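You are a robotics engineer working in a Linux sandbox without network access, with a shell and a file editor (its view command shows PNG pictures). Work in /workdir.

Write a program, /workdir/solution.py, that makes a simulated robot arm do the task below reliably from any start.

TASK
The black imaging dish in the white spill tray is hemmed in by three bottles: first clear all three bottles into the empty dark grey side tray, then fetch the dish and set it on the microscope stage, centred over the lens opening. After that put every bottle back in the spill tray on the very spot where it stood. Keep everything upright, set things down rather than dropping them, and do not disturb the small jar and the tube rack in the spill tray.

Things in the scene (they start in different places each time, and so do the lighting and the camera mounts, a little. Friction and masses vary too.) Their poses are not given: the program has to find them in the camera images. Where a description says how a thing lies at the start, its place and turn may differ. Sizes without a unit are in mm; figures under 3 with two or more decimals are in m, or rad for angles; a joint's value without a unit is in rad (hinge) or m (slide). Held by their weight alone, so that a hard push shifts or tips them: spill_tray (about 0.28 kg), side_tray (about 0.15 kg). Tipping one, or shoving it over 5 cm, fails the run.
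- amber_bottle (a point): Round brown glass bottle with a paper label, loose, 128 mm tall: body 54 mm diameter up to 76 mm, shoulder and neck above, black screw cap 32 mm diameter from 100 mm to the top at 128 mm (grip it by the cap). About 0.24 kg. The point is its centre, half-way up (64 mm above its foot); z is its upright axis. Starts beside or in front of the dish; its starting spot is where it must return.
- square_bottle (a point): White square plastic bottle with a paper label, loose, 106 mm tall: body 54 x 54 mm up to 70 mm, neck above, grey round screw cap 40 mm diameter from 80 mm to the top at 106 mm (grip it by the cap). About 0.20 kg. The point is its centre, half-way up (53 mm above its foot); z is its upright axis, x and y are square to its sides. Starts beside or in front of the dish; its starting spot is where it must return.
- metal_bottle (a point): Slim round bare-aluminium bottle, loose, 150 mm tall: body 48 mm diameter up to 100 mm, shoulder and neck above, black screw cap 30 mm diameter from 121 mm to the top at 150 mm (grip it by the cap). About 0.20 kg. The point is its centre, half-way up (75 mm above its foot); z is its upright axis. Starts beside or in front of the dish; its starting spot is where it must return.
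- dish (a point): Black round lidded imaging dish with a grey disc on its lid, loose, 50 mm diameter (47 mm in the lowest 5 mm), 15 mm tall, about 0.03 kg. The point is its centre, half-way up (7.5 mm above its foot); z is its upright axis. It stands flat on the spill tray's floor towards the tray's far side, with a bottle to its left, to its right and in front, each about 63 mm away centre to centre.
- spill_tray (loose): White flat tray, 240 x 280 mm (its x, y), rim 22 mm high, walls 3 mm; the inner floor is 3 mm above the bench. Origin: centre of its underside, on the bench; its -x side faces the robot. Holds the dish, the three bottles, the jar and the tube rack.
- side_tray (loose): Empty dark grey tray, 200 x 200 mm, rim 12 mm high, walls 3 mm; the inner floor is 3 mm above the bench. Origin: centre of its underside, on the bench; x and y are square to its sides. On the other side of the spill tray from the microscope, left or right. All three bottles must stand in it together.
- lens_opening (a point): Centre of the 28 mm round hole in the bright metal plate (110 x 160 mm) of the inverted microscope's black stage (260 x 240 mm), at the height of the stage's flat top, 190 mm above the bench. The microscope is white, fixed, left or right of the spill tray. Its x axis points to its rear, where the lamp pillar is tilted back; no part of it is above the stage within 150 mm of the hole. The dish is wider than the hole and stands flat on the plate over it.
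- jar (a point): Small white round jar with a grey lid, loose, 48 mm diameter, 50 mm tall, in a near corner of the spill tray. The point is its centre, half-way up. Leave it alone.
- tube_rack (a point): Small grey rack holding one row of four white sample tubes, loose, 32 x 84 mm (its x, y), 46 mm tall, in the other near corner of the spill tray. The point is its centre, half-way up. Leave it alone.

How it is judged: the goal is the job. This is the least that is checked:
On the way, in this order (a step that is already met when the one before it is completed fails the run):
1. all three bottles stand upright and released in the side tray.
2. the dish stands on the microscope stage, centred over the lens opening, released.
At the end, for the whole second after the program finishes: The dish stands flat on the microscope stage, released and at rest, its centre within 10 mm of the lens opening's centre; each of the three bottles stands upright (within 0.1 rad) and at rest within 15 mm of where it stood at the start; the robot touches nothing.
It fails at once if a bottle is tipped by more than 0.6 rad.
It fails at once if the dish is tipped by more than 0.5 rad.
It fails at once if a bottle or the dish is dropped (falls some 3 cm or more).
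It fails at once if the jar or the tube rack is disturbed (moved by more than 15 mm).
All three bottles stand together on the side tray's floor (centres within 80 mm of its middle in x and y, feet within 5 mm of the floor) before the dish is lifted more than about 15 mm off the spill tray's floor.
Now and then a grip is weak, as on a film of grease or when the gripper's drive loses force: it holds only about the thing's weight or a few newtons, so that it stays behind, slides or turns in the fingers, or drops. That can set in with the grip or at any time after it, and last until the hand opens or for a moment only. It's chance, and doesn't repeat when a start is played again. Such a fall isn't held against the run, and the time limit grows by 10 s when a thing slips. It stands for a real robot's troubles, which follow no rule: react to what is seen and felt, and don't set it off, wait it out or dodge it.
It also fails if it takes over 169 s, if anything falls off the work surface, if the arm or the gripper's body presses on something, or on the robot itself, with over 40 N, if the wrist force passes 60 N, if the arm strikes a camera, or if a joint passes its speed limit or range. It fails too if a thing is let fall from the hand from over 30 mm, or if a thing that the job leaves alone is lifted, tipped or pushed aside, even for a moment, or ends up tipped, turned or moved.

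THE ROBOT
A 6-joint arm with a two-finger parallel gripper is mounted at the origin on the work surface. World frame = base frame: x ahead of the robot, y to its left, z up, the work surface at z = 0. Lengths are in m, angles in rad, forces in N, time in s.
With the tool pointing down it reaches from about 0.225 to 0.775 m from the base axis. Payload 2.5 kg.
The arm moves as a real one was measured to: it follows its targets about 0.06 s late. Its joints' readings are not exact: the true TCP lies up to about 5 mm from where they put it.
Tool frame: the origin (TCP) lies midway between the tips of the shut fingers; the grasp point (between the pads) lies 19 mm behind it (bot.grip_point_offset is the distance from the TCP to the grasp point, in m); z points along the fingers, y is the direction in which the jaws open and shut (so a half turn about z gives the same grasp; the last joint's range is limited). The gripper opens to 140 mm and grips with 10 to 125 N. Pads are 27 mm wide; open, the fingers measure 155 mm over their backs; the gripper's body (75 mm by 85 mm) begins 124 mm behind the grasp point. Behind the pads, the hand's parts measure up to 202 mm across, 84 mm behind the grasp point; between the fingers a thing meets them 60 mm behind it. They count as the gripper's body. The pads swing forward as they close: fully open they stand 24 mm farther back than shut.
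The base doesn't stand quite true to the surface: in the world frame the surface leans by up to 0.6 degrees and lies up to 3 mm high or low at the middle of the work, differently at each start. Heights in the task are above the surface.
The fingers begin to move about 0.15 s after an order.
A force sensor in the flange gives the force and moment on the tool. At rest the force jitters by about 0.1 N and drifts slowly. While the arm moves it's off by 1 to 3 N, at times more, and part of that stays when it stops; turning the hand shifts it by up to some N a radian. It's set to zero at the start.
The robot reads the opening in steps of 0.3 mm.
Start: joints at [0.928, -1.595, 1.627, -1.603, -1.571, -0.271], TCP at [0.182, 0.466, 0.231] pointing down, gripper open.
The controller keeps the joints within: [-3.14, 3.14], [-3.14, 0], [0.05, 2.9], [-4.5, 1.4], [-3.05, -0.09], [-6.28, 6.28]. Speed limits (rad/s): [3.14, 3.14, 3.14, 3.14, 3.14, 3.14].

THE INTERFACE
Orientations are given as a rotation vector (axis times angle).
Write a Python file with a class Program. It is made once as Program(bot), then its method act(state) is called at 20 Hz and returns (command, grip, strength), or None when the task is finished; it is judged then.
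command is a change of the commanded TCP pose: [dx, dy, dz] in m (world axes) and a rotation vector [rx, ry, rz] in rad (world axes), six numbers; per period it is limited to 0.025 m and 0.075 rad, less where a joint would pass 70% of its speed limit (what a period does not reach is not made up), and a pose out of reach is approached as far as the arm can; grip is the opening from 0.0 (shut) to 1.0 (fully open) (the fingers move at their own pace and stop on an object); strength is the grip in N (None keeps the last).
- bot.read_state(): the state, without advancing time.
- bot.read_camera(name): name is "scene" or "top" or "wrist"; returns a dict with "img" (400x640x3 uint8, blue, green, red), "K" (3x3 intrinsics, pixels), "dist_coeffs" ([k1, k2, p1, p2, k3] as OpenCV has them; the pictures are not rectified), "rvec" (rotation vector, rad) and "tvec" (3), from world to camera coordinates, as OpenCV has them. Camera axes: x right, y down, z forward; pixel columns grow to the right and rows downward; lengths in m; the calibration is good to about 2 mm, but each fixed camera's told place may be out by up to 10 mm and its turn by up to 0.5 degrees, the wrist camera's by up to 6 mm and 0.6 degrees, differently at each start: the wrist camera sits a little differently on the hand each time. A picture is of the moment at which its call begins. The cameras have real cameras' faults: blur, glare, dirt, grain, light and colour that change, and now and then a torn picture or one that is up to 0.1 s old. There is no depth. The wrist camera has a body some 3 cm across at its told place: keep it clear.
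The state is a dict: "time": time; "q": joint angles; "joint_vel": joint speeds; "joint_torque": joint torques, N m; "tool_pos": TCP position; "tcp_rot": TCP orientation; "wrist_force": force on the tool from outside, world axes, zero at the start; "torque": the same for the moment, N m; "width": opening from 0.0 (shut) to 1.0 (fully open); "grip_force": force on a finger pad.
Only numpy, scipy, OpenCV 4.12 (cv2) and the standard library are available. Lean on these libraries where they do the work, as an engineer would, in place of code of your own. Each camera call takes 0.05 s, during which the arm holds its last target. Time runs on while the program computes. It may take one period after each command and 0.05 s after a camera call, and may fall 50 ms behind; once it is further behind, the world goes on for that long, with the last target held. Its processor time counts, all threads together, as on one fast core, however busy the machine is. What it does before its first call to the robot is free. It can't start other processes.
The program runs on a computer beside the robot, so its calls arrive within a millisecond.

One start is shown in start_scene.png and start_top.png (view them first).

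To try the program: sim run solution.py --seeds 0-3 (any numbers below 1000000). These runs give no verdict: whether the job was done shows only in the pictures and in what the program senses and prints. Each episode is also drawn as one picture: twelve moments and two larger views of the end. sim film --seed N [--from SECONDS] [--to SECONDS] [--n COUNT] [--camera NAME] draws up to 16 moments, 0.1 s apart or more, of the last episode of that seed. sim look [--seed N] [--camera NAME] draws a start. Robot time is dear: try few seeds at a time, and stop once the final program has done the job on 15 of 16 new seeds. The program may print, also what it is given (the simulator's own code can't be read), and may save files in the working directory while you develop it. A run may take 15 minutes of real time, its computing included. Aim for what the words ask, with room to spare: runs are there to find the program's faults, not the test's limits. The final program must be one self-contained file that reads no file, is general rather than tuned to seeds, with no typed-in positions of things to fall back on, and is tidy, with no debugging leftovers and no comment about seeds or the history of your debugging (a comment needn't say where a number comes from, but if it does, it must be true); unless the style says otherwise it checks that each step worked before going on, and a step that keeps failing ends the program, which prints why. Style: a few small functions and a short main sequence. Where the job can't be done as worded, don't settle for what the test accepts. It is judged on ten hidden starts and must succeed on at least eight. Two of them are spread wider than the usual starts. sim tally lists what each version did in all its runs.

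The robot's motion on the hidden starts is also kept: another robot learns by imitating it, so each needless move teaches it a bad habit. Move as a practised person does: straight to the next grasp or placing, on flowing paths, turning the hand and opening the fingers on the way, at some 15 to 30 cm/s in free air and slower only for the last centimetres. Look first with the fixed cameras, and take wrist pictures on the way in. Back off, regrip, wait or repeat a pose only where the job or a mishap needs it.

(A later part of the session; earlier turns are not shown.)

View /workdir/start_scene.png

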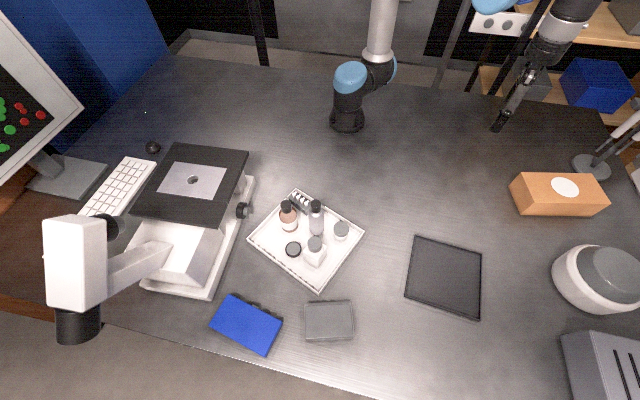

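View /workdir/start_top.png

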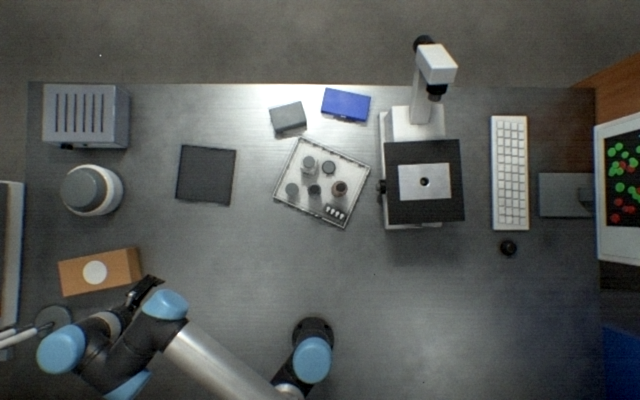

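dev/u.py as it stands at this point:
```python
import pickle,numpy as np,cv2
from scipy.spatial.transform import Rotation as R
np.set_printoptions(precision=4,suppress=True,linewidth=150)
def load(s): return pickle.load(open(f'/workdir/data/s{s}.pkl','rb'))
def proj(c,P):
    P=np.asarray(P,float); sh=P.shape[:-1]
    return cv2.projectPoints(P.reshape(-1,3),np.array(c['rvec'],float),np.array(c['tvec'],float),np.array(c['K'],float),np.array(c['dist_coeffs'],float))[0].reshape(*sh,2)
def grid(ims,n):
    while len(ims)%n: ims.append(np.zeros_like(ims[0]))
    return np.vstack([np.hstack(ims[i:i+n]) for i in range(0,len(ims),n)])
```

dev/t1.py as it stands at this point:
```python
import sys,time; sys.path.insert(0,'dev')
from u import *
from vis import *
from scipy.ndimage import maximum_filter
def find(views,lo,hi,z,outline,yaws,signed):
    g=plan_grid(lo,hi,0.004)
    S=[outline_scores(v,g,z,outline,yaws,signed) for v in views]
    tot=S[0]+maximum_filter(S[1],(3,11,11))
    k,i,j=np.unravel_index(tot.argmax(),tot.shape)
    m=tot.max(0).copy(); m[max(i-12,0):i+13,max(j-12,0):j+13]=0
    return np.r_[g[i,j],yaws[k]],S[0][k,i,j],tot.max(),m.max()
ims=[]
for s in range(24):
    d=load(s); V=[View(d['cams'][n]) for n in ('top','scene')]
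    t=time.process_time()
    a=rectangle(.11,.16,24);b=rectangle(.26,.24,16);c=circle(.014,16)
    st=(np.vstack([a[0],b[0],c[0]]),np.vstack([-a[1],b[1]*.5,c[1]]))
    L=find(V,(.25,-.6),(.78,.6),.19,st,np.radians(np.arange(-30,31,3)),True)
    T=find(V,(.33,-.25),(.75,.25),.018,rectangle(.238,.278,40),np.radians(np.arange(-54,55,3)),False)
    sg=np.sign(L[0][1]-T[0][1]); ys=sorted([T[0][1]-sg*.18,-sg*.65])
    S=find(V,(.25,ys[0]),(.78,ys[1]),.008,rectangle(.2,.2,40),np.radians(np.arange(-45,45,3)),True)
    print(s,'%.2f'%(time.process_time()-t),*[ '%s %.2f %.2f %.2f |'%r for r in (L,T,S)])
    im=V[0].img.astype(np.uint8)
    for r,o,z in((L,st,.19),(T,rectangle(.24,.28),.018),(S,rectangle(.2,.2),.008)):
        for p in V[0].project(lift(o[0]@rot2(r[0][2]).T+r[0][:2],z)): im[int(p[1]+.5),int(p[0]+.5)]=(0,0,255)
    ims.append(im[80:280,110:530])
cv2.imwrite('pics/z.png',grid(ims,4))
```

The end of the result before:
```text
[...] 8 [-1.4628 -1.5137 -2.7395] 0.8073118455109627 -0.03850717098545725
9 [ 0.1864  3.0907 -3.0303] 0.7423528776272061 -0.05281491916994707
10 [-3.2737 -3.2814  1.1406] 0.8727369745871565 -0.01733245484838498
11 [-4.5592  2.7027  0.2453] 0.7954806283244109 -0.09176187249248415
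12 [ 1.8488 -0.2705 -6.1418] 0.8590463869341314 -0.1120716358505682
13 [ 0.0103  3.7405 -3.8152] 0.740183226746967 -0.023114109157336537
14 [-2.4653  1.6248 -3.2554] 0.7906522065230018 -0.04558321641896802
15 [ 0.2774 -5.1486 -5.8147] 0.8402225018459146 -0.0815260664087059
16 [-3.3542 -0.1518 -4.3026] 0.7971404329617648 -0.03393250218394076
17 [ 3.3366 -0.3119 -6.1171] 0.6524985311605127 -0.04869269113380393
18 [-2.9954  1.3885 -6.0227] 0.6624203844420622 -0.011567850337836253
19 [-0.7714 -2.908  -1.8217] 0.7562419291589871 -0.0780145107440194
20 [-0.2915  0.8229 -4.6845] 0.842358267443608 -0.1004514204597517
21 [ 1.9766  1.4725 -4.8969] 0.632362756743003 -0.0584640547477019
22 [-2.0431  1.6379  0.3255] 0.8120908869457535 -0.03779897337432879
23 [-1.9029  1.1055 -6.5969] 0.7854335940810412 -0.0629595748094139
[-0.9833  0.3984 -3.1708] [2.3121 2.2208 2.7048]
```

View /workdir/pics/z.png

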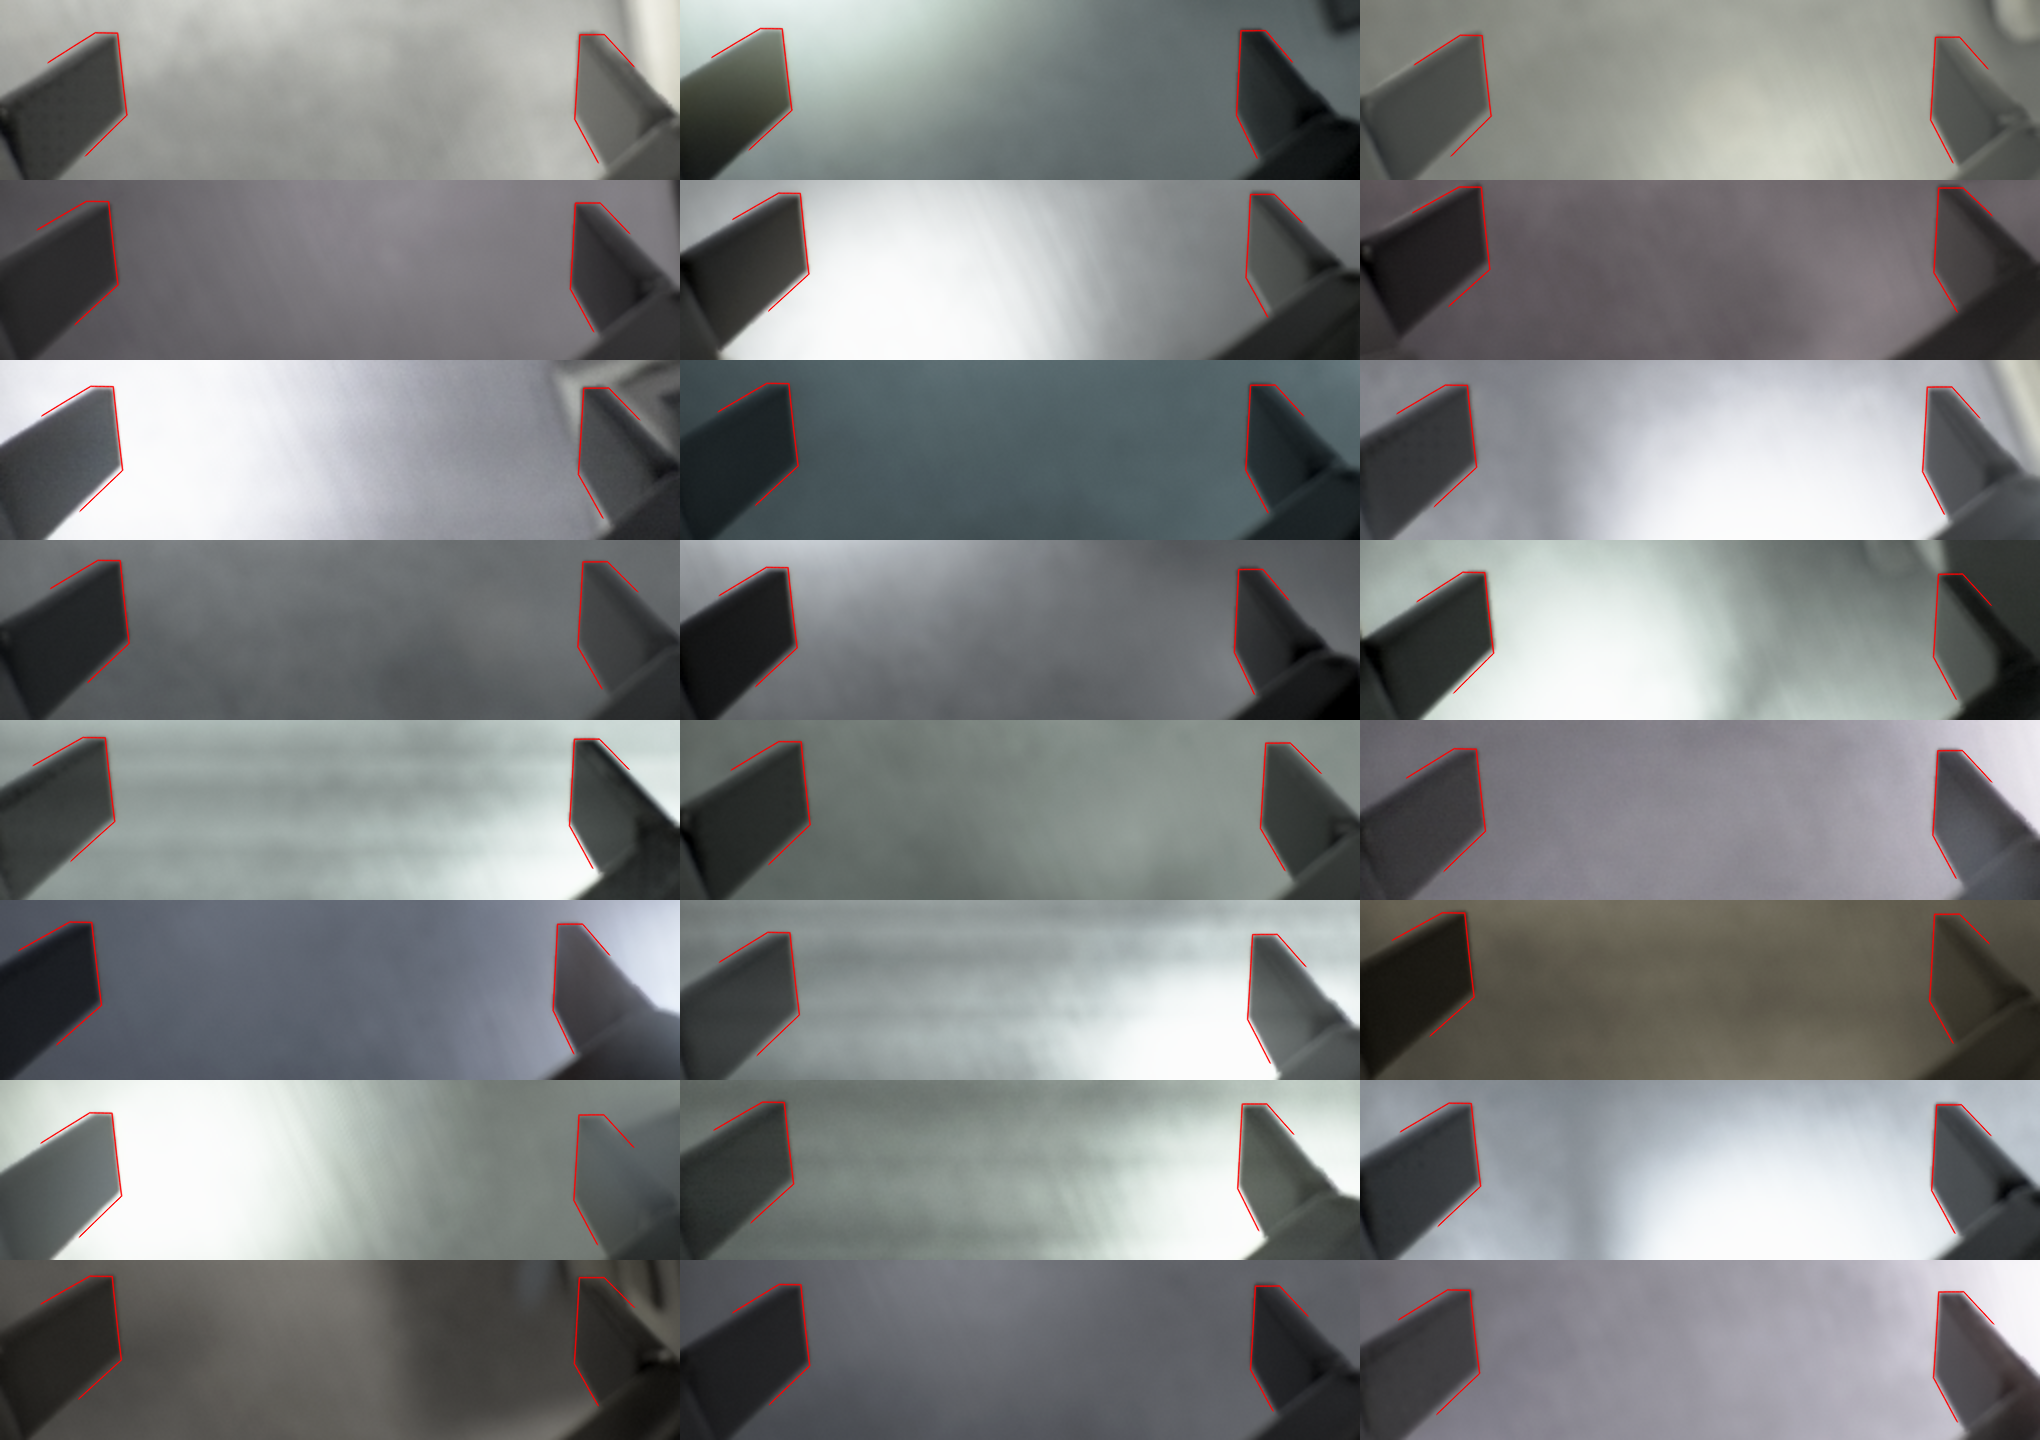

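```bash
cd /workdir; cat > solution.py <<'E'
"""Clear three bottles into the side tray, put the dish on the microscope, put the bottles back."""
import itertools
from collections import deque, namedtuple

import cv2
import numpy as np
from scipy.ndimage import maximum_filter
from scipy.spatial.transform import Rotation

cv2.setNumThreads(1)

Shape = namedtuple("Shape", "radius low top body")  # gripped cylinder; radius of the footprint
SHAPES = {
    "amber bottle": Shape(0.016, 0.100, 0.128, 0.027),
    "square bottle": Shape(0.020, 0.080, 0.106, 0.038),
    "metal bottle": Shape(0.015, 0.121, 0.150, 0.024),
    "dish": Shape(0.025, 0.003, 0.015, 0.025),
}
BOTTLES = list(SHAPES)[:3]
FLOOR, STAGE_TOP = 0.003, 0.190
PERIOD, MAX_OPENING, GRIP_FORCE = 0.05, 0.140, 25.0
FAST, NEAR, CREEP, TURN_RATE = 0.27, 0.12, 0.02, 1.0
UP = np.array([0.0, 0.0, 1.0])


class Failure(Exception):
    """The job cannot go on."""


# ---------------------------------------------------------------- geometry

def turn(angle):
    """Matrix that turns row vectors anticlockwise: xy @ turn(angle)."""
    return np.array([[np.cos(angle), np.sin(angle)], [-np.sin(angle), np.cos(angle)]])


def at_height(xy, z):
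    xy = np.asarray(xy, float)[..., :2]
    return np.concatenate([xy, np.broadcast_to(z, xy.shape[:-1])[..., None]], -1)


def grid(low, high, step):
    return np.stack(np.meshgrid(*[np.arange(a, b + step / 2, step) for a, b in zip(low, high)]), -1)


def polyline(corners, parts):
    corners = np.array(corners, float)
    return np.vstack([np.linspace(a, b, parts, endpoint=False) for a, b in zip(corners, corners[1:])] + [corners[-1]])


def rectangle(x, y, parts):
    return polyline(np.array([(1, 1), (-1, 1), (-1, -1), (1, -1), (1, 1)]) * (x / 2, y / 2), parts)


def circle(radius, parts):
    angles = np.linspace(0, 2 * np.pi, parts + 1)
    return radius * np.c_[np.cos(angles), np.sin(angles)]


def silhouette(eye, feet, radius, low, top):
    """Anticlockwise outlines, as seen from eye, of upright cylinders over the points feet."""
    to_eye = eye - feet
    half = np.arccos(np.minimum(radius / np.hypot(to_eye[..., :1], to_eye[..., 1:2]), 0.999))
    arc, side = np.linspace(-1, 1, 11), np.array([1, 2, 3]) / 3
    angles = np.concatenate([half * arc, half + 0 * side, np.pi + (np.pi - half) * arc[1:], -half + 0 * side], -1)
    angles = angles + np.arctan2(to_eye[..., 1:2], to_eye[..., :1])
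    heights = low + (top - low) * np.r_[np.zeros(11), side, np.ones(10), 1 - side]
    return feet[..., None, :] + at_height(radius * np.stack([np.cos(angles), np.sin(angles)], -1), heights)


# ---------------------------------------------------------------- pictures

def sample(image, pixels):
    values = cv2.remap(image, np.float32(pixels).reshape(-1, pixels.shape[-2], 2), None, cv2.INTER_LINEAR)
    return values.reshape(pixels.shape[:-1] + image.shape[2:])


def edge_field(grey, softness):
    """Gradient directions, of unit length where the relative contrast is well above softness."""
    slope = cv2.merge([cv2.Sobel(grey, cv2.CV_32F, 1, 0), cv2.Sobel(grey, cv2.CV_32F, 0, 1)])
    scale = cv2.magnitude(cv2.magnitude(slope[..., 0], slope[..., 1]), 8 * softness * (cv2.blur(grey, (7, 7)) + 25))
    return slope / scale[..., None]


class View:
    """A picture (the median of several, if asked for) with its camera's calibration."""

    def __init__(self, bot, name, count=1):
        shots = [bot.read_camera(name) for _ in range(count)]
        self.image = np.sort([s["img"] for s in shots], 0)[count // 2] if count > 1 else shots[0]["img"]
        self.K, self.distortion = np.array(shots[0]["K"]), np.ravel(shots[0]["dist_coeffs"])
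        self.R = Rotation.from_rotvec(np.ravel(shots[0]["rvec"])).as_matrix()
        self.eye = -self.R.T @ np.ravel(shots[0]["tvec"])
        self.grey = cv2.GaussianBlur(np.float32(cv2.cvtColor(self.image, cv2.COLOR_BGR2GRAY)), (0, 0), 0.8)
        self.edges = edge_field(self.grey, 0.03)

    def project(self, points):
        """Like cv2.projectPoints, without the Jacobian, which is too slow for dense searches."""
        p = np.float32(points - self.eye) @ np.float32(self.R.T)
        xy = p[..., :2] / np.maximum(p[..., 2:], 0.01)
        r2 = np.minimum(xy[..., :1] ** 2 + xy[..., 1:] ** 2, 1.9)
        k1, k2 = np.float32(self.distortion[:2])
        return xy * (1 + r2 * (k1 + r2 * k2)) * np.float32(np.diag(self.K)[:2]) + np.float32(self.K[:2, 2])

    def match(self, lines):
        """How well 3-D polylines lie on edges that are dark on their left, from -1 to 1."""
        pixels = self.project(lines)
        along = np.diff(pixels, axis=-2)
        edge = sample(self.edges, pixels[..., :-1, :] + along / 2)
        length = np.hypot(along[..., 0], along[..., 1]) + 1e-6
        across = (edge[..., 1] * along[..., 0] - edge[..., 0] * along[..., 1]) / length
        fit = across * across * across / (edge[..., 0] ** 2 + edge[..., 1] ** 2 + 1e-6)
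        return (fit * length).sum(-1) / length.sum(-1)

    def match_thing(self, name, feet):
        radius, low, top, _ = SHAPES[name]
        score = self.match(silhouette(self.eye, feet, radius, low, top))
        if name == "dish":  # the grey disc on the lid
            score = 0.6 * score - 0.4 * self.match(feet[..., None, :] + at_height(circle(0.019, 20), top))
        return score


def climb(score, start, reach, step, rounds=3):
    """Coarse-to-fine grid search round start; returns the best point and its score."""
    best, reach, step = np.array(start, float), np.array(reach, float), np.array(step, float)
    for _ in range(rounds):
        axes = [np.arange(-round(r / s), round(r / s) + 1) * s for r, s in zip(reach, step)]
        tried = best + np.stack(np.meshgrid(*axes), -1).reshape(-1, len(best))
        scores = score(tried)
        best, reach, step = tried[scores.argmax()], np.minimum(reach, step * 0.8), step * 0.4
    return best, scores.max()


# ---------------------------------------------------------------- the fixed cameras

def outline_scores(view, cells, height, outlines, yaws, signed):
    """Scores [yaw, row, column] of flat outlines centred on each cell of a plan view."""
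    step = cells[0, 1, 0] - cells[0, 0, 0]
    half = int(max(np.linalg.norm(line, axis=1).max() for line in outlines) / step) + 1
    plan = grid(cells[0, 0] - half * step, cells[-1, -1] + half * step, step)
    field = edge_field(sample(view.grey, view.project(at_height(plan, height))), 0.02).view(np.complex64)
    field = cv2.GaussianBlur((field if signed else field * field).view(np.float32), (0, 0), 0.7)
    points = np.vstack([line[1:] + line[:-1] for line in outlines]) / 2
    along = np.vstack([np.diff(line, axis=0) for line in outlines]) @ (1, 1j)
    scores = []
    for yaw in yaws:
        normals = (-1j * along / abs(along) * np.exp(1j * yaw)) ** (1 if signed else 2)
        template = np.zeros((2 * half + 1, 2 * half + 1, 1), np.complex64)
        column, row = np.rint(points @ turn(yaw) / step).astype(int).T + half
        np.add.at(template, (row, column, 0), normals / len(points))
        scores.append(cv2.matchTemplate(field, template.view(np.float32), cv2.TM_CCORR))
    return np.array(scores)


def find_outline(views, what, low, high, height, outlines, yaws, signed=True):
    """Pose (x, y, yaw) of a flat outline in each of two views, which must roughly agree."""
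    cells, yaws = grid(low, high, 0.004), np.radians(yaws)
    scores = [outline_scores(view, cells, height, outlines, yaws, signed) for view in views]
    poses = []
    for own, other in (scores, scores[::-1]):
        total = own + maximum_filter(other, (3, 13, 13))
        if total.max() < 0.7:
            raise Failure(f"cannot find the {what}")
        k, row, column = np.unravel_index(total.argmax(), total.shape)
        poses.append(np.r_[cells[row, column], yaws[k]])
    return np.array(poses)


def find_dish(views, trays):
    """The dish's foot in each view; it stands towards the far side of the spill tray."""
    cells = grid((-0.01, -0.06), (0.095, 0.06), 0.002) @ turn(trays[:, 2].mean())
    feet = [at_height(cells + tray[:2], FLOOR) for tray in trays]
    scores = [view.match_thing("dish", f) for view, f in zip(views, feet)]
    totals = [scores[k] + maximum_filter(scores[1 - k], 17) for k in (0, 1)]
    if totals[0].max() < 0.6:
        raise Failure("cannot find the dish")
    return [f.reshape(-1, 3)[total.argmax()] for f, total in zip(feet, totals)]


def redness(view, foot):
    blue, green, red = np.log(sample(view.image, view.project(foot + at_height(circle(0.021, 12), 0.082))) + 10.0).T
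    return np.mean(red - green)


def find_bottles(views, dishes, tray_yaw):
    """Each bottle's offset from the dish: the best set of cap matches that do not overlap."""
    cells = at_height(grid((-0.125, -0.125), (0.06, 0.125), 0.0025) @ turn(tray_yaw), 0)
    distance = np.linalg.norm(cells, axis=-1)
    around = (distance > 0.048) & (distance < 0.125)
    options = []
    for name in BOTTLES:
        top, scene = np.zeros((2,) + around.shape)
        top[around], scene[around] = [v.match_thing(name, cells[around] + d) for v, d in zip(views, dishes)]
        score = (maximum_filter(top, 3) + scene) * around
        peaks = sorted(np.argwhere((score == maximum_filter(score, 9)) & around), key=lambda p: -score[tuple(p)])
        options.append([(score[tuple(p)], cells[tuple(p)]) for p in peaks[:6]])

    def merit(choice):
        offsets = [offset for _, offset in choice]
        apart = min(np.linalg.norm(a - b) for a, b in itertools.combinations(offsets, 2)) > 0.048
        return sum(score for score, _ in choice) - 10 * (not apart)

    options[0] = [(score + 1.5 * sum(redness(v, d + offset) for v, d in zip(views, dishes)), offset)
                  for score, offset in options[0]]
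    choice = max(itertools.product(*options), key=merit)
    if merit(choice) < 2.5:
        raise Failure("cannot find the three bottles")
    return {name: offset for name, (_, offset) in zip(BOTTLES, choice)}


class Bench:
    """Where things are believed to be."""

    def __init__(self, bot):
        views = [View(bot, name, 3) for name in ("top", "scene")]
        stage = [rectangle(0.11, 0.16, 24)[::-1], circle(0.014, 16), rectangle(0.26, 0.24, 10)]
        lens = find_outline(views, "microscope", (0.28, -0.6), (0.72, 0.6), STAGE_TOP, stage, range(-24, 25, 4)).mean(0)
        trays = find_outline(views, "spill tray", (0.34, -0.24), (0.74, 0.24), 0.018,
                             [rectangle(0.238, 0.278, 40)], range(-54, 55, 3), signed=False)
        self.tray = trays.mean(0)
        away = -np.sign(lens[1] - self.tray[1])
        near, far = sorted([self.tray[1] + away * 0.18, away * 0.64])
        self.side = find_outline(views, "side tray", (0.26, near), (0.74, far), 0.008,
                                 [rectangle(0.2, 0.2, 40)], range(-45, 45, 5)).mean(0)
        self.lens, self.stage_yaw = at_height(lens, STAGE_TOP), lens[2]
        dishes = find_dish(views, trays)
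        self.feet = {"dish": np.mean(dishes, 0)}
        for name, offset in find_bottles(views, dishes, self.tray[2]).items():
            self.feet[name] = self.feet["dish"] + offset

    def shift(self, offset):
        for point in (self.tray, self.side, self.lens, *self.feet.values()):
            point[:2] += offset[:2]


# ---------------------------------------------------------------- the arm

class Arm:
    """Moves an aim point (x, y, z, yaw) along straight legs; the command is its running average."""
    WINDOW = np.hanning(11)[1:-1] / np.hanning(11).sum()

    def __init__(self, bot):
        self.bot, self.state = bot, bot.read_state()
        across = self.rotation[:, 0]
        self.sent = np.r_[self.state["tool_pos"], np.arctan2(across[1], across[0])]
        self.opening = MAX_OPENING
        self.halt()
        self.camera_error = self.calibrate_camera()

    @property
    def rotation(self):
        return Rotation.from_rotvec(self.state["tcp_rot"]).as_matrix()

    @property
    def width(self):
        return self.state["width"] * MAX_OPENING

    def calibrate_camera(self):
        """The wrist camera's mounting error in the tool frame, from where it sees the open pads."""
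        view = View(self.bot, "wrist", 3)
        x, y, z = 0.013, 0.071, -0.024
        pad = polyline([(-x, y, z - 0.03), (-x, y, z), (x, y, z), (x, y + 0.007, z), (x, y + 0.007, z - 0.03)], 5)

        def score(errors):
            return sum(view.match((line - errors[:, None]) @ self.rotation.T + self.state["tool_pos"])
                       for line in (pad[::-1], pad * (1, -1, 1))) / 2

        error, quality = climb(score, np.zeros(3), (0.009, 0.009, 0.008), (0.001, 0.001, 0.002))
        if quality < 0.3:
            raise Failure("the wrist camera does not see the fingers")
        return error

    def look(self):
        view = View(self.bot, "wrist")
        view.eye = view.eye + self.rotation @ self.camera_error
        return view

    def halt(self):
        self.aim = self.sent.copy()
        self.trail = deque([self.aim] * len(self.WINDOW), len(self.WINDOW))

    def command(self):
        self.trail.append(self.aim)
        pose = self.WINDOW @ np.array(self.trail)
        change, self.sent = pose - self.sent, pose
        return np.r_[change[:3], 0, 0, change[3]], self.opening / MAX_OPENING, GRIP_FORCE

    def go(self, point, speed, yaw=None):
        goal = np.r_[point, self.aim[3] if yaw is None else yaw]
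        seconds = max(np.linalg.norm(goal[:3] - self.aim[:3]) / speed, abs(goal[3] - self.aim[3]) / TURN_RATE)
        for self.aim in np.linspace(self.aim, goal, int(np.ceil(seconds / PERIOD)) + 1)[1:]:
            yield self.command()

    def wait(self, seconds):
        for _ in range(round(seconds / PERIOD)):
            yield self.command()


# ---------------------------------------------------------------- planning

def distance_to_segment(point, a, b):
    point, a, b = point[:2], a[:2], b[:2]
    share = np.clip((point - a) @ (b - a) / ((b - a) @ (b - a) + 1e-12), 0, 1)
    return np.linalg.norm(a + share * (b - a) - point)


def plan_side_tray(bench):
    """Order of the bottles and their spots in the side tray that leave the clearest straight paths."""
    def clearance(plan):
        feet, gaps = dict(bench.feet), []
        for name, spot in plan:
            gaps += [distance_to_segment(feet[other], feet[name], spot) - SHAPES[name].body - SHAPES[other].body
                     for other in BOTTLES if other != name]
            feet[name] = spot
        return np.minimum(gaps, 0.03).sum()

    outward = np.sign(bench.side[1] - bench.tray[1])
    zigzags = [np.array([(x, 0.05 * outward), (-x, 0), (x, -0.05 * outward)]) for x in (0.046, -0.046)]
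    rows = [at_height(zigzag @ turn(bench.side[2]) + bench.side[:2], FLOOR) for zigzag in zigzags]
    return max((list(zip(order, row)) for order in itertools.permutations(BOTTLES) for row in rows), key=clearance)


def hand_yaw(bench, name, foot, current):
    """The yaw nearest to the current one at which the hand clears the stage and the other bottles."""
    def cost(yaw):
        ends = foot[:2] + np.array([(0, 0.05), (0, -0.05)]) @ turn(yaw)
        gaps = [distance_to_segment(bench.feet[other], *ends) - SHAPES[other].radius - 0.022
                for other in BOTTLES if other != name and SHAPES[other].top > SHAPES[name].low]
        outside = np.abs((ends - bench.lens[:2]) @ turn(-bench.stage_yaw)) - (0.13, 0.12)
        gaps.append(outside.max(1).min() - 0.045)
        return np.maximum(0.02 - np.array(gaps), 0).sum() + 0.005 * abs(yaw - current)

    return min(current + np.radians(np.arange(-90, 91, 5)), key=cost)


# ---------------------------------------------------------------- the job

def align_bench(arm, bench):
    view = arm.look()
    offset, quality = climb(lambda d: np.mean([view.match_thing(n, f + at_height(d, 0)) for n, f in bench.feet.items()], 0),
                            (0, 0), (0.024, 0.024), (0.002, 0.002), 2)
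    print("align", offset.round(4), quality)
    bench.shift(offset)


def sight(arm, bench, name, reach):
    view = arm.look()
    foot, quality = climb(lambda f: view.match_thing(name, f), bench.feet[name], (reach, reach, 0), (0.001,) * 3)
    print("sight %.2f" % arm.state["time"], name, (1000 * (foot - bench.feet[name])).round(1), round(quality, 2))
    if quality > 0.35:
        bench.feet[name] = foot


def pick(arm, bench, name, first=False):
    shape = SHAPES[name]
    yaw = hand_yaw(bench, name, bench.feet[name], arm.aim[3])
    arm.opening = 2 * shape.radius + 0.03
    height = max(arm.aim[2], 0.19)
    yield from arm.go(at_height(arm.aim, height), FAST * 0.7)
    yield from arm.go(at_height(bench.feet[name], height), FAST, yaw)
    if first:
        yield from arm.go(at_height(bench.feet[name], height - 0.04), NEAR)
        align_bench(arm, bench)
    yield from arm.go(bench.feet[name] + UP * (shape.top + 0.015), NEAR * 1.5)
    sight(arm, bench, name, 0.008)
    yield from arm.go(bench.feet[name] + UP * (shape.low + 0.012), NEAR)
    sight(arm, bench, name, 0.006)
    yield from arm.go(bench.feet[name] + UP * (shape.low + 0.002), NEAR / 2)
    yield from arm.wait(0.4)
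    sight(arm, bench, name, 0.006)
    arm.opening = 0
    yield from arm.wait(0.8)
    arm.look()
    return arm.sent[:3] - bench.feet[name]


def place(arm, bench, name, hold, spot, yaw, height):
    yield from arm.go(at_height(arm.aim, height + hold[2]), FAST * 0.7)
    arm.look()
    yield from arm.go(at_height(spot + hold, height + hold[2]), FAST, yaw)
    arm.look()
    yield from arm.go(spot + hold + UP * 0.012, NEAR)
    arm.look()
    yield from arm.wait(0.3)
    arm.look()
    base = arm.state["wrist_force"][2]
    for command in arm.go(spot + hold - UP * 0.012, CREEP):
        if arm.state["wrist_force"][2] - base > 4:
            break
        yield command
    print("touch", name, arm.state["tool_pos"][2] - spot[2] - hold[2])
    arm.halt()
    bench.feet[name] = arm.state["tool_pos"] - hold
    arm.opening = 2 * SHAPES[name].radius + 0.03
    yield from arm.wait(0.5)
    arm.look()


def job(arm):
    bench = Bench(arm.bot)
    plan = plan_side_tray(bench)
    homes = {}
    for k, (name, spot) in enumerate(plan):
        hold = yield from pick(arm, bench, name, k == 0)
        homes[name] = bench.feet[name].copy(), arm.aim[3]
        yield from place(arm, bench, name, hold, spot, hand_yaw(bench, name, spot, arm.aim[3]), 0.075)
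    hold = yield from pick(arm, bench, "dish")
    yield from place(arm, bench, "dish", hold, bench.lens, arm.aim[3], 0.24)
    yield from arm.go(arm.aim[:3] + UP * 0.05, NEAR)
    for name, _ in plan[::-1]:
        hold = yield from pick(arm, bench, name)
        yield from place(arm, bench, name, hold, *homes[name], 0.075)
    yield from arm.go(at_height(arm.aim, 0.2), NEAR)
    yield from arm.wait(0.5)


class Program:
    def __init__(self, bot):
        self.arm = Arm(bot)
        self.steps = job(self.arm)

    def act(self, state):
        self.arm.state = state
        try:
            return next(self.steps, None)
        except Failure as reason:
            print("Stopped:", reason)
            return None
E
cat > dev/tail.py <<'E'


# ---- development logging
import pickle as _pk, hashlib as _h, sys as _sys
class _Bot:
    def __init__(s, bot): s.b=bot; s.shots=[]; s.st=None; s.grip_point_offset=bot.grip_point_offset
    def read_state(s): return s.b.read_state()
    def read_camera(s, n):
        st=s.b.read_state(); c=s.b.read_camera(n)
        f=_sys._getframe(1); names=[]
        while f and len(names)<7: names.append(f.f_code.co_name); f=f.f_back
        s.shots.append((n,st,c,names)); return c
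_P=Program
class Program:
    def __init__(s, bot):
        s.b=_Bot(bot); s.p=_P(s.b); s.log=[]
        s.id=None
    def save(s):
        top=[c for n,_,c,_ in s.b.shots if n=='top'][0]
        s.id=_h.md5(np.array(top['tvec']).tobytes()).hexdigest()[:6]
        _pk.dump(dict(log=s.log,shots=s.b.shots),open('/workdir/data/run_%s.pkl'%s.id,'wb'))
    def act(s, st):
        r=s.p.act(st)
        s.log.append((st,r,s.p.arm.sent.copy()))
        if r is None:
            for n in ('top','scene'):
                for _ in range(3): s.b.read_camera(n)
            s.save(); print('ID',s.id)
        return r
E
cat > dev/go.sh <<'E'
#!/bin/bash
# usage: dev/go.sh SEEDS
cd /workdir; cat solution.py dev/tail.py > dev/logged.py
sim run dev/logged.py --seeds $1 | tee dev/last.log
python3 - <<'P'
import re,os
for blk in re.split(r'(?m)^(?=seed \d+:)',open('/workdir/dev/last.log').read()):
    m=re.match(r'seed (\d+):',blk); h=re.search(r'ID (\w+)',blk)
    if m and h: os.rename(f'/workdir/data/run_{h[1]}.pkl',f'/workdir/data/r{m[1]}.pkl')
P
E
chmod +x dev/go.sh
cat > dev/t5.py <<'E'
import sys,time; sys.path[:0]=['dev','.']
from u import *
import solution as S
class B:
    def __init__(s,d): s.d=d; s.k=0
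    def read_state(s): return s.d['state']
    def read_camera(s,n): s.k+=1; return s.d['cams'][n][s.k%3]
for s in map(int,sys.argv[1:]):
    b=B(load(s)); t=time.process_time(); a=S.Arm(b); t1=time.process_time(); be=S.Bench(b)
    Rm=S.turn(-be.tray[2])
    print(s,'%.2f %.2f'%(t1-t,time.process_time()-t1),(a.camera_error*1e3).round(1),be.lens[:2],be.side,np.ravel([((be.feet[n]-be.feet['dish'])[:2]@Rm*1e3).round() for n in S.BOTTLES]),[n[0] for n,_ in S.plan_side_tray(be)])
E
python3 dev/t5.py $(seq 0 23)
```

```text
0 0.07 1.20 [ 4.  -2.   0.9] [0.464 0.384] [ 0.634  -0.336   0.0873] [ -7. -82.   3.  60. -72. -10.] ['a', 's', 'm']
1 0.06 1.13 [3.  3.8 0. ] [ 0.574 -0.3  ] [0.436 0.444 0.   ] [  3.  63.   0. -62. -90. -12.] ['a', 'm', 's']
2 0.05 0.83 [ 5.6 -0.8 -2.4] [0.478 0.442] [ 0.418  -0.446  -0.1309] [ 25.  65.   0. -62. -62.  -2.] ['s', 'a', 'm']
3 0.05 1.19 [ 1.2 -0.4  2.5] [ 0.526 -0.404] [ 0.452   0.33   -0.0873] [-12.  80. -82.   5. -32. -77.] ['a', 's', 'm']
4 0.06 0.95 [-1.2 -0.8 -5.2] [0.54 0.43] [ 0.466  -0.392  -0.0873] [-85.   8.  -2. -62.  20.  80.] ['a', 's', 'm']
5 0.06 1.16 [-3.6 -1.8 -2.9] [ 0.558 -0.386] [ 0.412   0.464  -0.1309] [-35.  78. -60.  -5.  -2. -75.] ['a', 's', 'm']
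6 0.06 1.15 [ 1.  -2.2  3.5] [0.408 0.288] [ 0.46   -0.408  -0.0436] [  20.  -65.   -2.   65. -100.   10.] ['a', 's', 'm']
7 0.06 1.22 [1.2 1.  0.8] [ 0.384 -0.362] [0.598  0.336  0.0873] [-20.  65. -85.  -2.  -2. -82.] ['a', 's', 'm']
8 0.05 1.09 [2.  1.6 0.3] [0.48  0.362] [ 0.478 -0.464  0.   ] [-65.  -2.   3.  70.  23. -55.] ['m', 'a', 's']
9 0.06 1.16 [ 0.4 -3.   0.3] [ 0.54  -0.416] [0.558  0.368  0.0873] [ 25.  83.   3. -60. -62.   3.] ['a', 'm', 's']
10 0.06 1.19 [ 3.6  3.8 -3.2] [0.594 0.362] [ 0.536  -0.45    0.0873] [-85. -22.   3. -65.  -5.  75.] ['s', 'a', 'm']
11 0.06 1.13 [ 5.  -2.6 -2.9] [0.392 0.462] [ 0.522  -0.442  -0.0873] [ 10. -62. -60.   3. -22.  80.] ['a', 's', 'm']
12 0.05 1.19 [-1.6  0.4  3. ] [ 0.508 -0.258] [ 0.426   0.476  -0.0873] [ 10.  80. -60.   3.  30. -65.] ['a', 's', 'm']
13 0.06 1.12 [ 0.8 -3.6  1.2] [ 0.44  -0.322] [ 0.462   0.302  -0.1745] [  0. -62. -60.  -5.  18.  80.] ['s', 'a', 'm']
14 0.06 1.09 [ 3.  -1.4  0.3] [ 0.516 -0.45 ] [0.54   0.366  0.0873] [-67.   5.   0. -62.   5.  68.] ['m', 'a', 's']
15 0.06 1.11 [0.2 5.6 3.2] [0.502 0.476] [ 0.596  -0.376  -0.0873] [  5.  75.  -2. -60. -90.  10.] ['s', 'a', 'm']
16 0.06 1.13 [3.8 0.4 2. ] [ 0.414 -0.248] [0.516  0.408  0.0873] [-62.  -2.   0.  60.   8. -70.] ['s', 'a', 'm']
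17 0.06 1.21 [-2.8  0.6  3.2] [0.606 0.322] [ 0.49  -0.414  0.   ] [  0.  60.  -2. -65. -72.  13.] ['s', 'm', 'a']
18 0.06 1.21 [ 3.8 -0.8  3.4] [ 0.6   -0.378] [0.4   0.248 0.   ] [-22. -82.   0.  63. -65.  -2.] ['s', 'm', 'a']
19 0.06 1.13 [ 1.2  3.2 -0.8] [ 0.392 -0.254] [0.55  0.362 0.   ] [-35. -85. -85. -12. -55.  70.] ['m', 's', 'a']
20 0.06 1.12 [ 0.8 -0.6  1.7] [ 0.546 -0.404] [0.582  0.322  0.1745] [ -2.  80. -80.   8. -42. -72.] ['a', 's', 'm']
21 0.06 1.10 [-1.2 -0.8  2.2] [0.434 0.42 ] [ 0.422  -0.436  -0.0873] [-22. -80. -75.  -2. -15.  60.] ['a', 's', 'm']
22 0.07 1.19 [ 2.4 -1.4 -3.2] [ 0.606 -0.224] [0.516  0.362  0.0873] [-62.   3.  -2. -65.  20.  75.] ['m', 'a', 's']
23 0.06 1.22 [ 2.4 -0.8  4. ] [0.496 0.472] [ 0.578  -0.418  -0.0873] [  3. -75. -65.   3.  -7.  80.] ['a', 's', 'm']
```

```bash
cd /workdir; time dev/go.sh 1; ls pics
```

```text
seed 1: ran (66.18 s, 0.48 s of it while the program computed)
  peaks (forces smoothed over 0.04 s; joint_speed as a share of its limit): {'wrist_N': 21.99, 'joint_speed': 0.2}
  printed:
    align [-0.002  -0.0112] 0.38431782
    sight 3.58 amber bottle [-1.4 -0.4  0. ] 0.54
    sight 3.93 amber bottle [0.4 1.8 0. ] 0.58
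    sight 4.58 amber bottle [3.4 0.6 0. ] 0.47
    touch amber bottle 0.0011513247955251549
    sight 11.93 metal bottle [4.  8.4 0. ] 0.63
    sight 12.28 metal bottle [ 0.6 -3.8  0. ] 0.71
    sight 12.93 metal bottle [-0.8 -1.4  0. ] 0.59
    touch metal bottle 0.0018448625725719092
    sight 20.53 square bottle [-0.2  0.8  0. ] 0.7
    sight 20.83 square bottle [-0.2  1.   0. ] 0.76
    sight 21.48 square bottle [1.6 0.8 0. ] 0.66
    touch square bottle 0.0029200925325755245
    sight 29.43 dish [2.6 1.4 0. ] 0.82
    sight 29.63 dish [-0.8 -0.6  0. ] 0.74
    sight 30.28 dish [-0.6 -0.3  0. ] 0.7
    touch dish -0.003968720404768971
    sight 40.28 square bottle [3.6 2.6 0. ] 0.3
    sight 40.58 square bottle [-2.  -3.2  0. ] 0.51
    sight 41.23 square bottle [2.8 3.2 0. ] 0.5
    touch square bottle 0.00514296673906442
    sight 48.83 metal bottle [ 0.6 -5.6  0. ] 0.23
    sight 49.18 metal bottle [-0.2  0.2  0. ] 0.66
    sight 49.83 metal bottle [0.4 0.2 0. ] 0.63
    touch metal bottle 0.004739740659613051
    sight 57.08 amber bottle [-3.6 -2.   0. ] 0.5
    sight 57.43 amber bottle [0.6 1.8 0. ] 0.8
    sight 58.08 amber bottle [-0.2  0.   0. ] 0.6
    touch amber bottle 0.005065519604585275
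    ID 47f69f
seed 1 drawn, picture: /workdir/pics/film_25_1.png
1 run
all_scene0.png
all_scene1.png
all_top0.png
all_top1.png
film_25_1.png
look_1.png
look_2.png
z.png
z2.png

real	2m53.404s
user	0m0.090s
sys	0m0.033s
```

View /workdir/pics/film_25_1.png

```bash
cd /workdir; python3 -c "import matplotlib; print(matplotlib.__version__)"; cat > dev/w.py <<'E'
import sys; sys.path[:0]=['dev','.']
from u import *
d=pickle.load(open(f'data/r{sys.argv[1]}.pkl','rb'))
W=[x for x in d['shots'] if x[0]=='wrist']
t0,t1=float(sys.argv[2]),float(sys.argv[3])
ims=[]
for n,st,c,names in W:
    if t0<=st['time']<=t1:
        im=c['img'].copy(); cv2.putText(im,'%.2f %s z=%.3f'%(st['time'],names[2],st['tool_pos'][2]),(10,25),0,.8,(0,255,255),2)
        ims.append(cv2.resize(im,None,fx=.75,fy=.75,interpolation=cv2.INTER_AREA))
cv2.imwrite('pics/z.png',grid(ims,4))
E
python3 dev/w.py 1 1 23
```

View /workdir/pics/z.png

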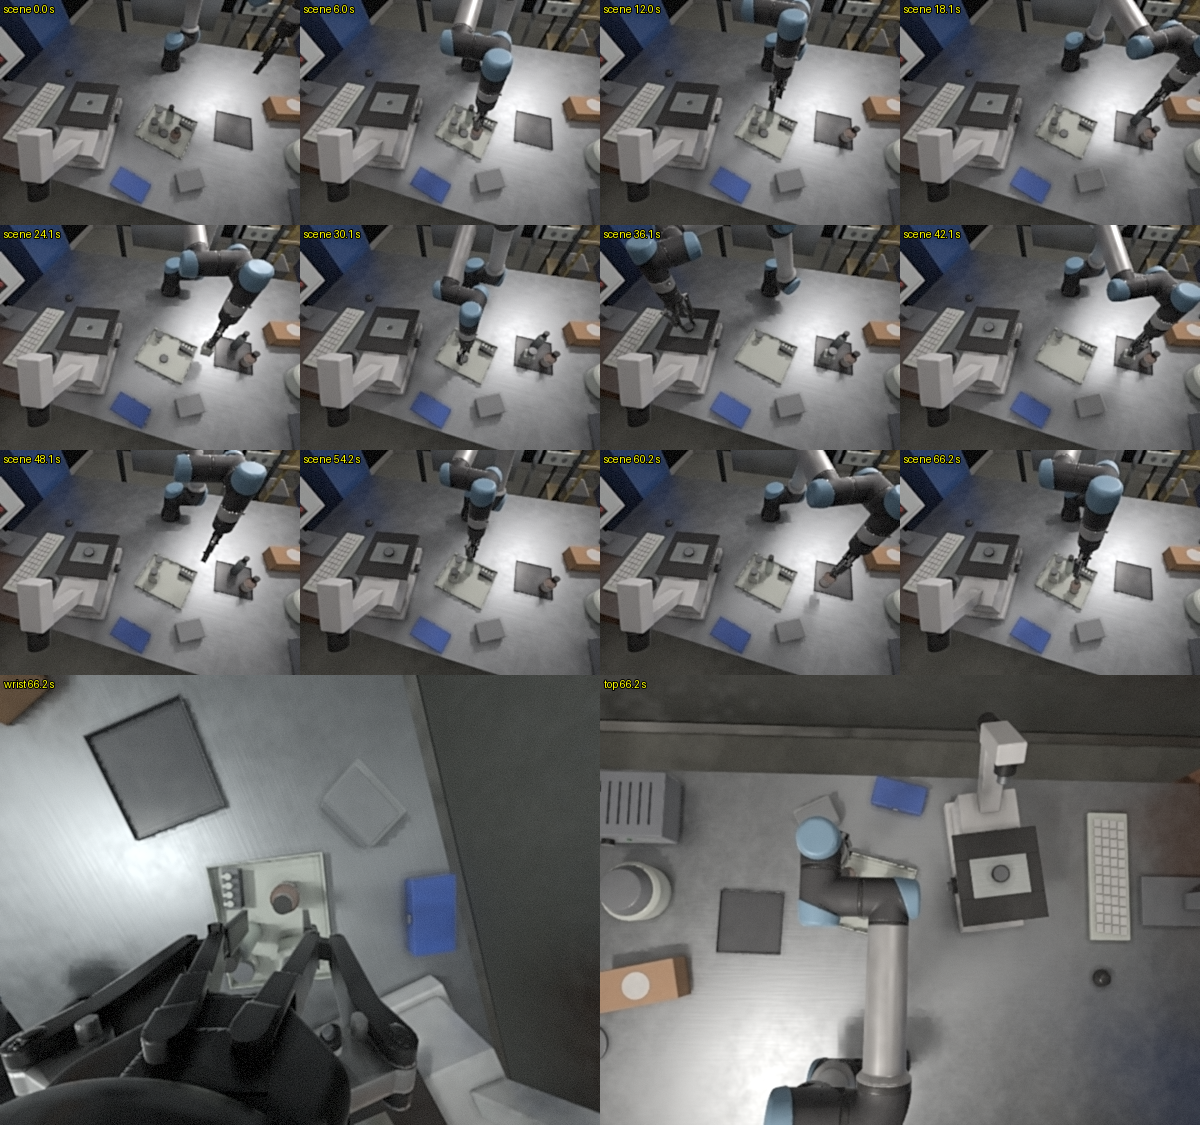

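```text
Traceback (most recent call last):
  File "<string>", line 1, in <module>
    import matplotlib; print(matplotlib.__version__)
    ^^^^^^^^^^^^^^^^^
ModuleNotFoundError: No module named 'matplotlib'
```

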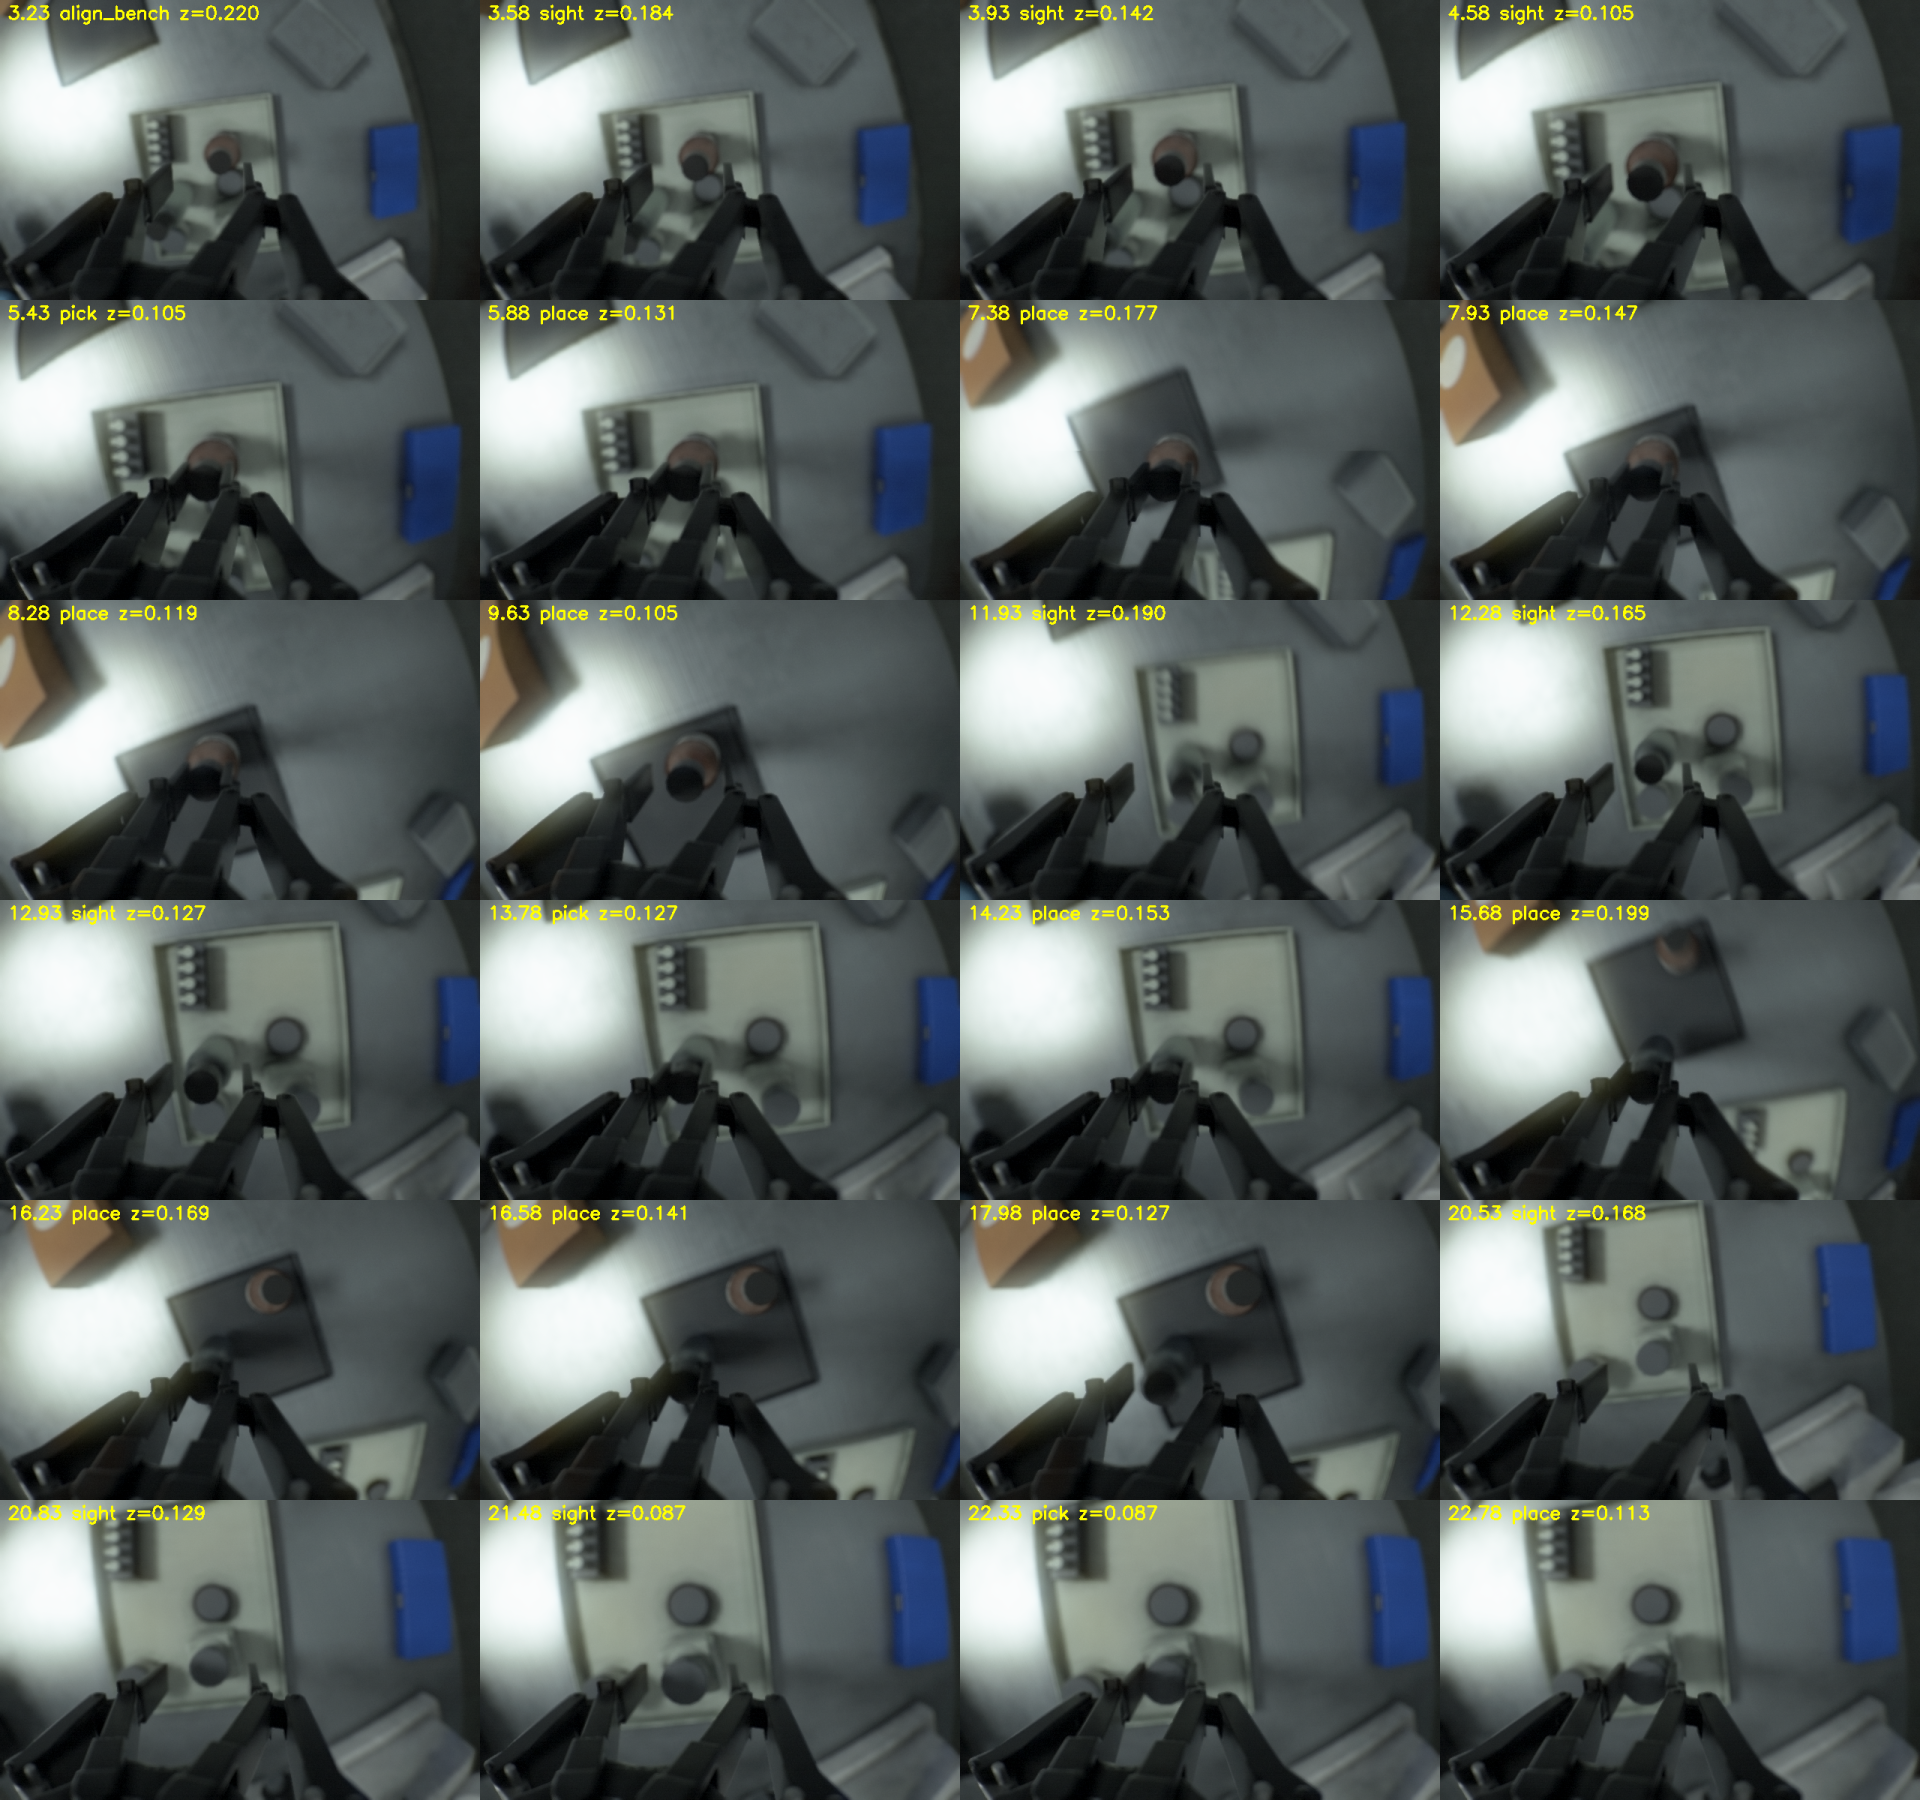

